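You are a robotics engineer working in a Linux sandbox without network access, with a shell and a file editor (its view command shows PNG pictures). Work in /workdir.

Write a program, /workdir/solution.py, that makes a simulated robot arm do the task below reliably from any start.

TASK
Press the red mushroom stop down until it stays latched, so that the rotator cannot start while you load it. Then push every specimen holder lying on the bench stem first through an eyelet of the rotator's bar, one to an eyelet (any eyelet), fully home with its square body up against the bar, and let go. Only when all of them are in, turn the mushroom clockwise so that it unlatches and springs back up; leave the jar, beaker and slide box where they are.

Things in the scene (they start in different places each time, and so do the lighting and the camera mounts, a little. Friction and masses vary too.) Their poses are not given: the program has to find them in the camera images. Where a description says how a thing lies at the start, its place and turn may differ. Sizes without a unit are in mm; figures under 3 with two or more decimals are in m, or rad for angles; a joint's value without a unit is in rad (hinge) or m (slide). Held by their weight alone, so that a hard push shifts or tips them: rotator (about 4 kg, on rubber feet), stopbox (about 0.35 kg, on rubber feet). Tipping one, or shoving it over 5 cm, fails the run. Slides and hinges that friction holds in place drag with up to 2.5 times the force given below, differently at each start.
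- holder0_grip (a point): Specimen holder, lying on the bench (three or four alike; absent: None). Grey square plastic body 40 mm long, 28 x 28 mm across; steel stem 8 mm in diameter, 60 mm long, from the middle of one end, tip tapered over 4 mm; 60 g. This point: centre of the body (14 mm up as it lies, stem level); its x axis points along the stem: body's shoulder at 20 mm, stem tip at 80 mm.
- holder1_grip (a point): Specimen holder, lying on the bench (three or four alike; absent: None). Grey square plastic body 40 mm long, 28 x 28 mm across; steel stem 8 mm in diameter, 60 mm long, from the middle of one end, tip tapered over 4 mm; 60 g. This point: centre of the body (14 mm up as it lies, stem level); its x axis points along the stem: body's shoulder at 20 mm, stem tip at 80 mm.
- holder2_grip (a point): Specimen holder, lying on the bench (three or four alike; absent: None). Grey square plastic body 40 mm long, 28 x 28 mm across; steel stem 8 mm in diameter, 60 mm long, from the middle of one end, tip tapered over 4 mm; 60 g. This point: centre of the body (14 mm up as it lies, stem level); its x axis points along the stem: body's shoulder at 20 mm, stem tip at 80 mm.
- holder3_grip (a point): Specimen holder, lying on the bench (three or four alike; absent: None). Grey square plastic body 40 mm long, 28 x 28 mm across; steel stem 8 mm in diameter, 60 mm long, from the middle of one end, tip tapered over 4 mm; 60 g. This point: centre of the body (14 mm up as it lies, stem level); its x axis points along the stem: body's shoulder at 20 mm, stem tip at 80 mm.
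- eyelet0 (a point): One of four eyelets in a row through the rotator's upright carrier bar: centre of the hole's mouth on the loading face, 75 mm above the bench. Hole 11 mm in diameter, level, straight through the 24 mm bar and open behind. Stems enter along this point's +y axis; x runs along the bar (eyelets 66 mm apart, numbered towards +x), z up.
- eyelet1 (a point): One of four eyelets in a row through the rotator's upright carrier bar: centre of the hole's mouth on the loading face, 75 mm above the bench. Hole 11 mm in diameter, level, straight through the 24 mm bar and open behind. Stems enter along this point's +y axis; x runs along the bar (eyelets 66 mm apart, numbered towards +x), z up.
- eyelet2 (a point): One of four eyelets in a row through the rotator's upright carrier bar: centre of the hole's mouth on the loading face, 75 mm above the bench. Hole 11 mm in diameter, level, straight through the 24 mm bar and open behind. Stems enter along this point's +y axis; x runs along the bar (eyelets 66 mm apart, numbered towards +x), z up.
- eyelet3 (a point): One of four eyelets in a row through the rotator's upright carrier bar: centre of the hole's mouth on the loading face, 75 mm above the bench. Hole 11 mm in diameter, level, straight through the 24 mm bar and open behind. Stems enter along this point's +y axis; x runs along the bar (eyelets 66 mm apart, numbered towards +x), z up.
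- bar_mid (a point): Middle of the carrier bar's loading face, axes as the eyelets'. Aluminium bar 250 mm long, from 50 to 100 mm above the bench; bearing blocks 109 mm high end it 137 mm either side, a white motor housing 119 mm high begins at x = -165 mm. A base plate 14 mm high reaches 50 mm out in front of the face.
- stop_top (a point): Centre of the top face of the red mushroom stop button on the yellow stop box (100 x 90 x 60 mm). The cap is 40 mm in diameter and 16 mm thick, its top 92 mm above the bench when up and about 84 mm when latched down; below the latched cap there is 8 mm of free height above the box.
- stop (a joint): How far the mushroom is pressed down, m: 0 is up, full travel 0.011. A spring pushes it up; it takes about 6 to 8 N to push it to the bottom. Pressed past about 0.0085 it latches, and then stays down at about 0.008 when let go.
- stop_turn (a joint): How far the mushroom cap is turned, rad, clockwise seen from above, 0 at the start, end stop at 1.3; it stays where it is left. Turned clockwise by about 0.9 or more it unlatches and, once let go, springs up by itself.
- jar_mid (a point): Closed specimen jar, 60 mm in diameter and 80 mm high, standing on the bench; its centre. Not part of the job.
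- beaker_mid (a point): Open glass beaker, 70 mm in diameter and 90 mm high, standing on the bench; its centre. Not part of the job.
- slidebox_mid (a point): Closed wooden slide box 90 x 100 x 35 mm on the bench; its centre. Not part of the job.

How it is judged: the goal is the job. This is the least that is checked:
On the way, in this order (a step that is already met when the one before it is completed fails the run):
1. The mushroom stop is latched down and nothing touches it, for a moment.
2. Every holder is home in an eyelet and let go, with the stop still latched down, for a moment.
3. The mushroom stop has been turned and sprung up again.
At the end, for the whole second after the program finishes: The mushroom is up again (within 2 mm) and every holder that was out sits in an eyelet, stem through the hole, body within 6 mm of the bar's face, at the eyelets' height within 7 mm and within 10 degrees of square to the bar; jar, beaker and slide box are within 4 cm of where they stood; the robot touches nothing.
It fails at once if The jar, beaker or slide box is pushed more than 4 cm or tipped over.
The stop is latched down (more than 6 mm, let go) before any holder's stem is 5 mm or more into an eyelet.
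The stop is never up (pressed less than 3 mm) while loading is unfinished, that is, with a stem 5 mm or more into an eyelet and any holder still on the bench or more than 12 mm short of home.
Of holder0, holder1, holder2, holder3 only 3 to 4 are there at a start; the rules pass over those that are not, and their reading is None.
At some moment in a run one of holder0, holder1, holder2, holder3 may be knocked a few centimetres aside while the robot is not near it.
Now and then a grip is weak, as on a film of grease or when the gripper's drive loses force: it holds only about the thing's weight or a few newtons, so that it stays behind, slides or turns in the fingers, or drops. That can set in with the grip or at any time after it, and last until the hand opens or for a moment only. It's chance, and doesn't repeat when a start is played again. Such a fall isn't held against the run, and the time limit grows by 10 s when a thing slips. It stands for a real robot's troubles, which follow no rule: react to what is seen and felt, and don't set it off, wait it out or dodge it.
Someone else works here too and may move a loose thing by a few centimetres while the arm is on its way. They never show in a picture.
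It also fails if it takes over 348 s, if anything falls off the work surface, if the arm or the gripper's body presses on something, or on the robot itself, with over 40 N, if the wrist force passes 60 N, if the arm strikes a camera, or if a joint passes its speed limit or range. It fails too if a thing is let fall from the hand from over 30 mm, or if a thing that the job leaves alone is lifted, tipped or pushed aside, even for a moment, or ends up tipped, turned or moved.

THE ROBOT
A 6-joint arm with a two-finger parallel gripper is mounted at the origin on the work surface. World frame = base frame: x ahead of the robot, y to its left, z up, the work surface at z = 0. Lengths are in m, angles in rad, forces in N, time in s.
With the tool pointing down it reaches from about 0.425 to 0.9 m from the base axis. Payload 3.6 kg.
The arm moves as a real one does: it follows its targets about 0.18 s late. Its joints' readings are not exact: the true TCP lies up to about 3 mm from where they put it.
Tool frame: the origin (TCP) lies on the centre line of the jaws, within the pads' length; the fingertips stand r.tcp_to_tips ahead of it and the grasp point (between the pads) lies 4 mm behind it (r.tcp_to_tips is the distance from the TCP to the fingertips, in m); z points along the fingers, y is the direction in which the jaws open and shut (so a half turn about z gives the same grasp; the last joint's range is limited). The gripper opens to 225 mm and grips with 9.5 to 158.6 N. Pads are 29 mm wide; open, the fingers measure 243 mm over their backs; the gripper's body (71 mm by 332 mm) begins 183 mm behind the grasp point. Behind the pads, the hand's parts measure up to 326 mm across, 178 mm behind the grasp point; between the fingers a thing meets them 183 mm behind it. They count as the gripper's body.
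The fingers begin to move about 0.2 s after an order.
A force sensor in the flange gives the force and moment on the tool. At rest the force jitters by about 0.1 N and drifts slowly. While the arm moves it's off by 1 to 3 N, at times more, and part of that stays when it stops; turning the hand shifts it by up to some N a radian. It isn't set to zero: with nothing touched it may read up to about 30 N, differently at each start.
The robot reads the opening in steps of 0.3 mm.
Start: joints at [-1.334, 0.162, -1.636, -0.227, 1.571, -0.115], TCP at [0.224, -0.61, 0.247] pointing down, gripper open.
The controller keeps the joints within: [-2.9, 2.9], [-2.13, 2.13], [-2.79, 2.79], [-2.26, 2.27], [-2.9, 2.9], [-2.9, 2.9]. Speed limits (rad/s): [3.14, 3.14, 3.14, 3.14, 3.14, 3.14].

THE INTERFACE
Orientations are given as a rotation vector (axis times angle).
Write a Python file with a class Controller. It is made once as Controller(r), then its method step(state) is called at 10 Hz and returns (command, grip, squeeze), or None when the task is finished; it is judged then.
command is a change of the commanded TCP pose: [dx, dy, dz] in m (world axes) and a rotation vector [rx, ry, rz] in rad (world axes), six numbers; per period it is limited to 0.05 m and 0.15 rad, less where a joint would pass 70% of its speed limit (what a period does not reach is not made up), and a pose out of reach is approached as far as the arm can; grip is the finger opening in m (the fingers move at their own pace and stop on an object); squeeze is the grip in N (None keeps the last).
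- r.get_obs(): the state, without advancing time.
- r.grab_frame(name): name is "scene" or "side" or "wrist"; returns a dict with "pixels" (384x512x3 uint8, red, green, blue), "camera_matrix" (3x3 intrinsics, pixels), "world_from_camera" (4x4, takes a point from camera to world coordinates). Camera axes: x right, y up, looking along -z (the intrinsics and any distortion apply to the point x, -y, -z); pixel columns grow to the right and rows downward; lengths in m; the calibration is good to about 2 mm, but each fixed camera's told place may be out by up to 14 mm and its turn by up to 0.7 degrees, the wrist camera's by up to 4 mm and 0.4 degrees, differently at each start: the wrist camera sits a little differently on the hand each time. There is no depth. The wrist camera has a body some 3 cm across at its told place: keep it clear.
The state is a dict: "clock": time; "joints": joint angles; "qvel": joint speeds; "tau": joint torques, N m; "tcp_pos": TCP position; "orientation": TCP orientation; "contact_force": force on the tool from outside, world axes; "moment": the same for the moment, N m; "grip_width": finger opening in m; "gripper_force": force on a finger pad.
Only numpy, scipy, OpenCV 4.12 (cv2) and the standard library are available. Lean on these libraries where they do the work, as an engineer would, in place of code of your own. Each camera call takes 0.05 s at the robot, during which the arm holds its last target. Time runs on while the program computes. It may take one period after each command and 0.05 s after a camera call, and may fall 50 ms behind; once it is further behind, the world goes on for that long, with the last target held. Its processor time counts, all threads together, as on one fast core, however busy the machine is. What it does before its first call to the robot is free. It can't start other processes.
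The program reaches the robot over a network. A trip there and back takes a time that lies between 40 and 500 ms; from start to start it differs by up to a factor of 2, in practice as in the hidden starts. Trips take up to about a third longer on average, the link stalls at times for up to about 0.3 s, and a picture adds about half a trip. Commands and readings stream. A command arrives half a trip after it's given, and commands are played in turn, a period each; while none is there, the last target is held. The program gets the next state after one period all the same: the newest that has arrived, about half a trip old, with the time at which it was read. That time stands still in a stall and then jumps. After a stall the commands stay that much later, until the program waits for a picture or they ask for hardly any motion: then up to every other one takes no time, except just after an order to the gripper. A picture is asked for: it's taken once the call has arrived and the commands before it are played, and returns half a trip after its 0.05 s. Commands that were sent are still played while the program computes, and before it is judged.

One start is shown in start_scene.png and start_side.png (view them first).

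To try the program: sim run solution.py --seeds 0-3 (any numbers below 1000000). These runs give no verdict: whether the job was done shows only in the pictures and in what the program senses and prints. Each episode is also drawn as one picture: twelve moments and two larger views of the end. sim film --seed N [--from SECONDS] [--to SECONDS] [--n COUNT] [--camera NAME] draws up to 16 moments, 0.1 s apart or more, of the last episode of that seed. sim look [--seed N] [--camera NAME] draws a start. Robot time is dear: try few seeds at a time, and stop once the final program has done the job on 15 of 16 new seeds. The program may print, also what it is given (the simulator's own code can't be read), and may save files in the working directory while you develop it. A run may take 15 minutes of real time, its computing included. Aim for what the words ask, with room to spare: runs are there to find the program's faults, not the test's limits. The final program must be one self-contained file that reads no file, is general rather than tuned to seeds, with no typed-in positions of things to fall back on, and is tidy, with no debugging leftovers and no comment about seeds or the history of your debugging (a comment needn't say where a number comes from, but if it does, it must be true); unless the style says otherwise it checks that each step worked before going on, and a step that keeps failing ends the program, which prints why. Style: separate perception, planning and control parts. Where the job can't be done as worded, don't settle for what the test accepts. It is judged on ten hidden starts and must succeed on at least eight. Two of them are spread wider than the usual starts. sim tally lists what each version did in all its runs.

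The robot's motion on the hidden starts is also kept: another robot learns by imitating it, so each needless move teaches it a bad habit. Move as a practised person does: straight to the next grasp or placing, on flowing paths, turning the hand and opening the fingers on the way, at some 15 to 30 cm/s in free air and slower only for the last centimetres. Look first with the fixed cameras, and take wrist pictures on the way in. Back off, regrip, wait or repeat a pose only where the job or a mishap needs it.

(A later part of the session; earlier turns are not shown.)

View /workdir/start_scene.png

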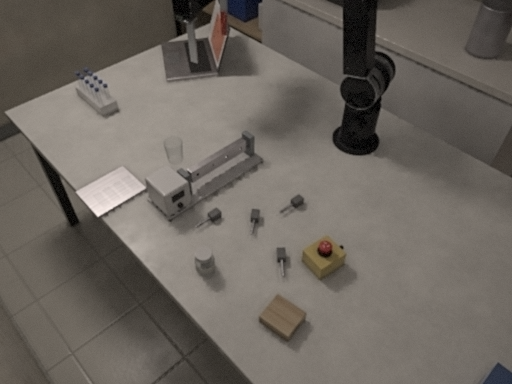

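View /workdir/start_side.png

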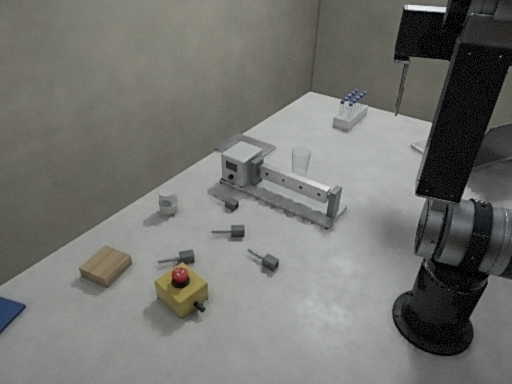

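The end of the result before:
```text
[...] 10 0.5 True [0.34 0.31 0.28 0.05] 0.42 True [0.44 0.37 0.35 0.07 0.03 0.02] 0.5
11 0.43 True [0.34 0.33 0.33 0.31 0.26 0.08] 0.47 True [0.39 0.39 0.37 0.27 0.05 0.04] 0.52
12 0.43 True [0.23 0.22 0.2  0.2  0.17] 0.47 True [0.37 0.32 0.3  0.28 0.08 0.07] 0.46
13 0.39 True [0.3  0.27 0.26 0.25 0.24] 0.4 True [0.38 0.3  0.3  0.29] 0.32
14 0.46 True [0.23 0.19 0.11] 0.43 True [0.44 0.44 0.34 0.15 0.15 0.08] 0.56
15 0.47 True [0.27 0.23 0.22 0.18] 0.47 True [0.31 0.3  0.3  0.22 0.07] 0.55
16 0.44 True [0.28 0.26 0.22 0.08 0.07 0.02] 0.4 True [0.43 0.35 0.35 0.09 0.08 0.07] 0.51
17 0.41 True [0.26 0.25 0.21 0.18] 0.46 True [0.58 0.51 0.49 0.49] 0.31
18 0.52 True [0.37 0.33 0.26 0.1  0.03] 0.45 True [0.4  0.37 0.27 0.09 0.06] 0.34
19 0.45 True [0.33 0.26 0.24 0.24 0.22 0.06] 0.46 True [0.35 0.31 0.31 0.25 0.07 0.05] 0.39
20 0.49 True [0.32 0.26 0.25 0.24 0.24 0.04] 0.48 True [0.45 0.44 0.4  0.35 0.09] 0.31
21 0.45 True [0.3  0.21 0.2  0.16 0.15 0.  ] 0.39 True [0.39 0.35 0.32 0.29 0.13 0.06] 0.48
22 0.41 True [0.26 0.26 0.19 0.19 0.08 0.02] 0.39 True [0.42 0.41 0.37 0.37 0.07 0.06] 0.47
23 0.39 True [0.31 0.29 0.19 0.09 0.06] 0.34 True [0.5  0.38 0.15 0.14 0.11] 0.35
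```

View /workdir/m.png

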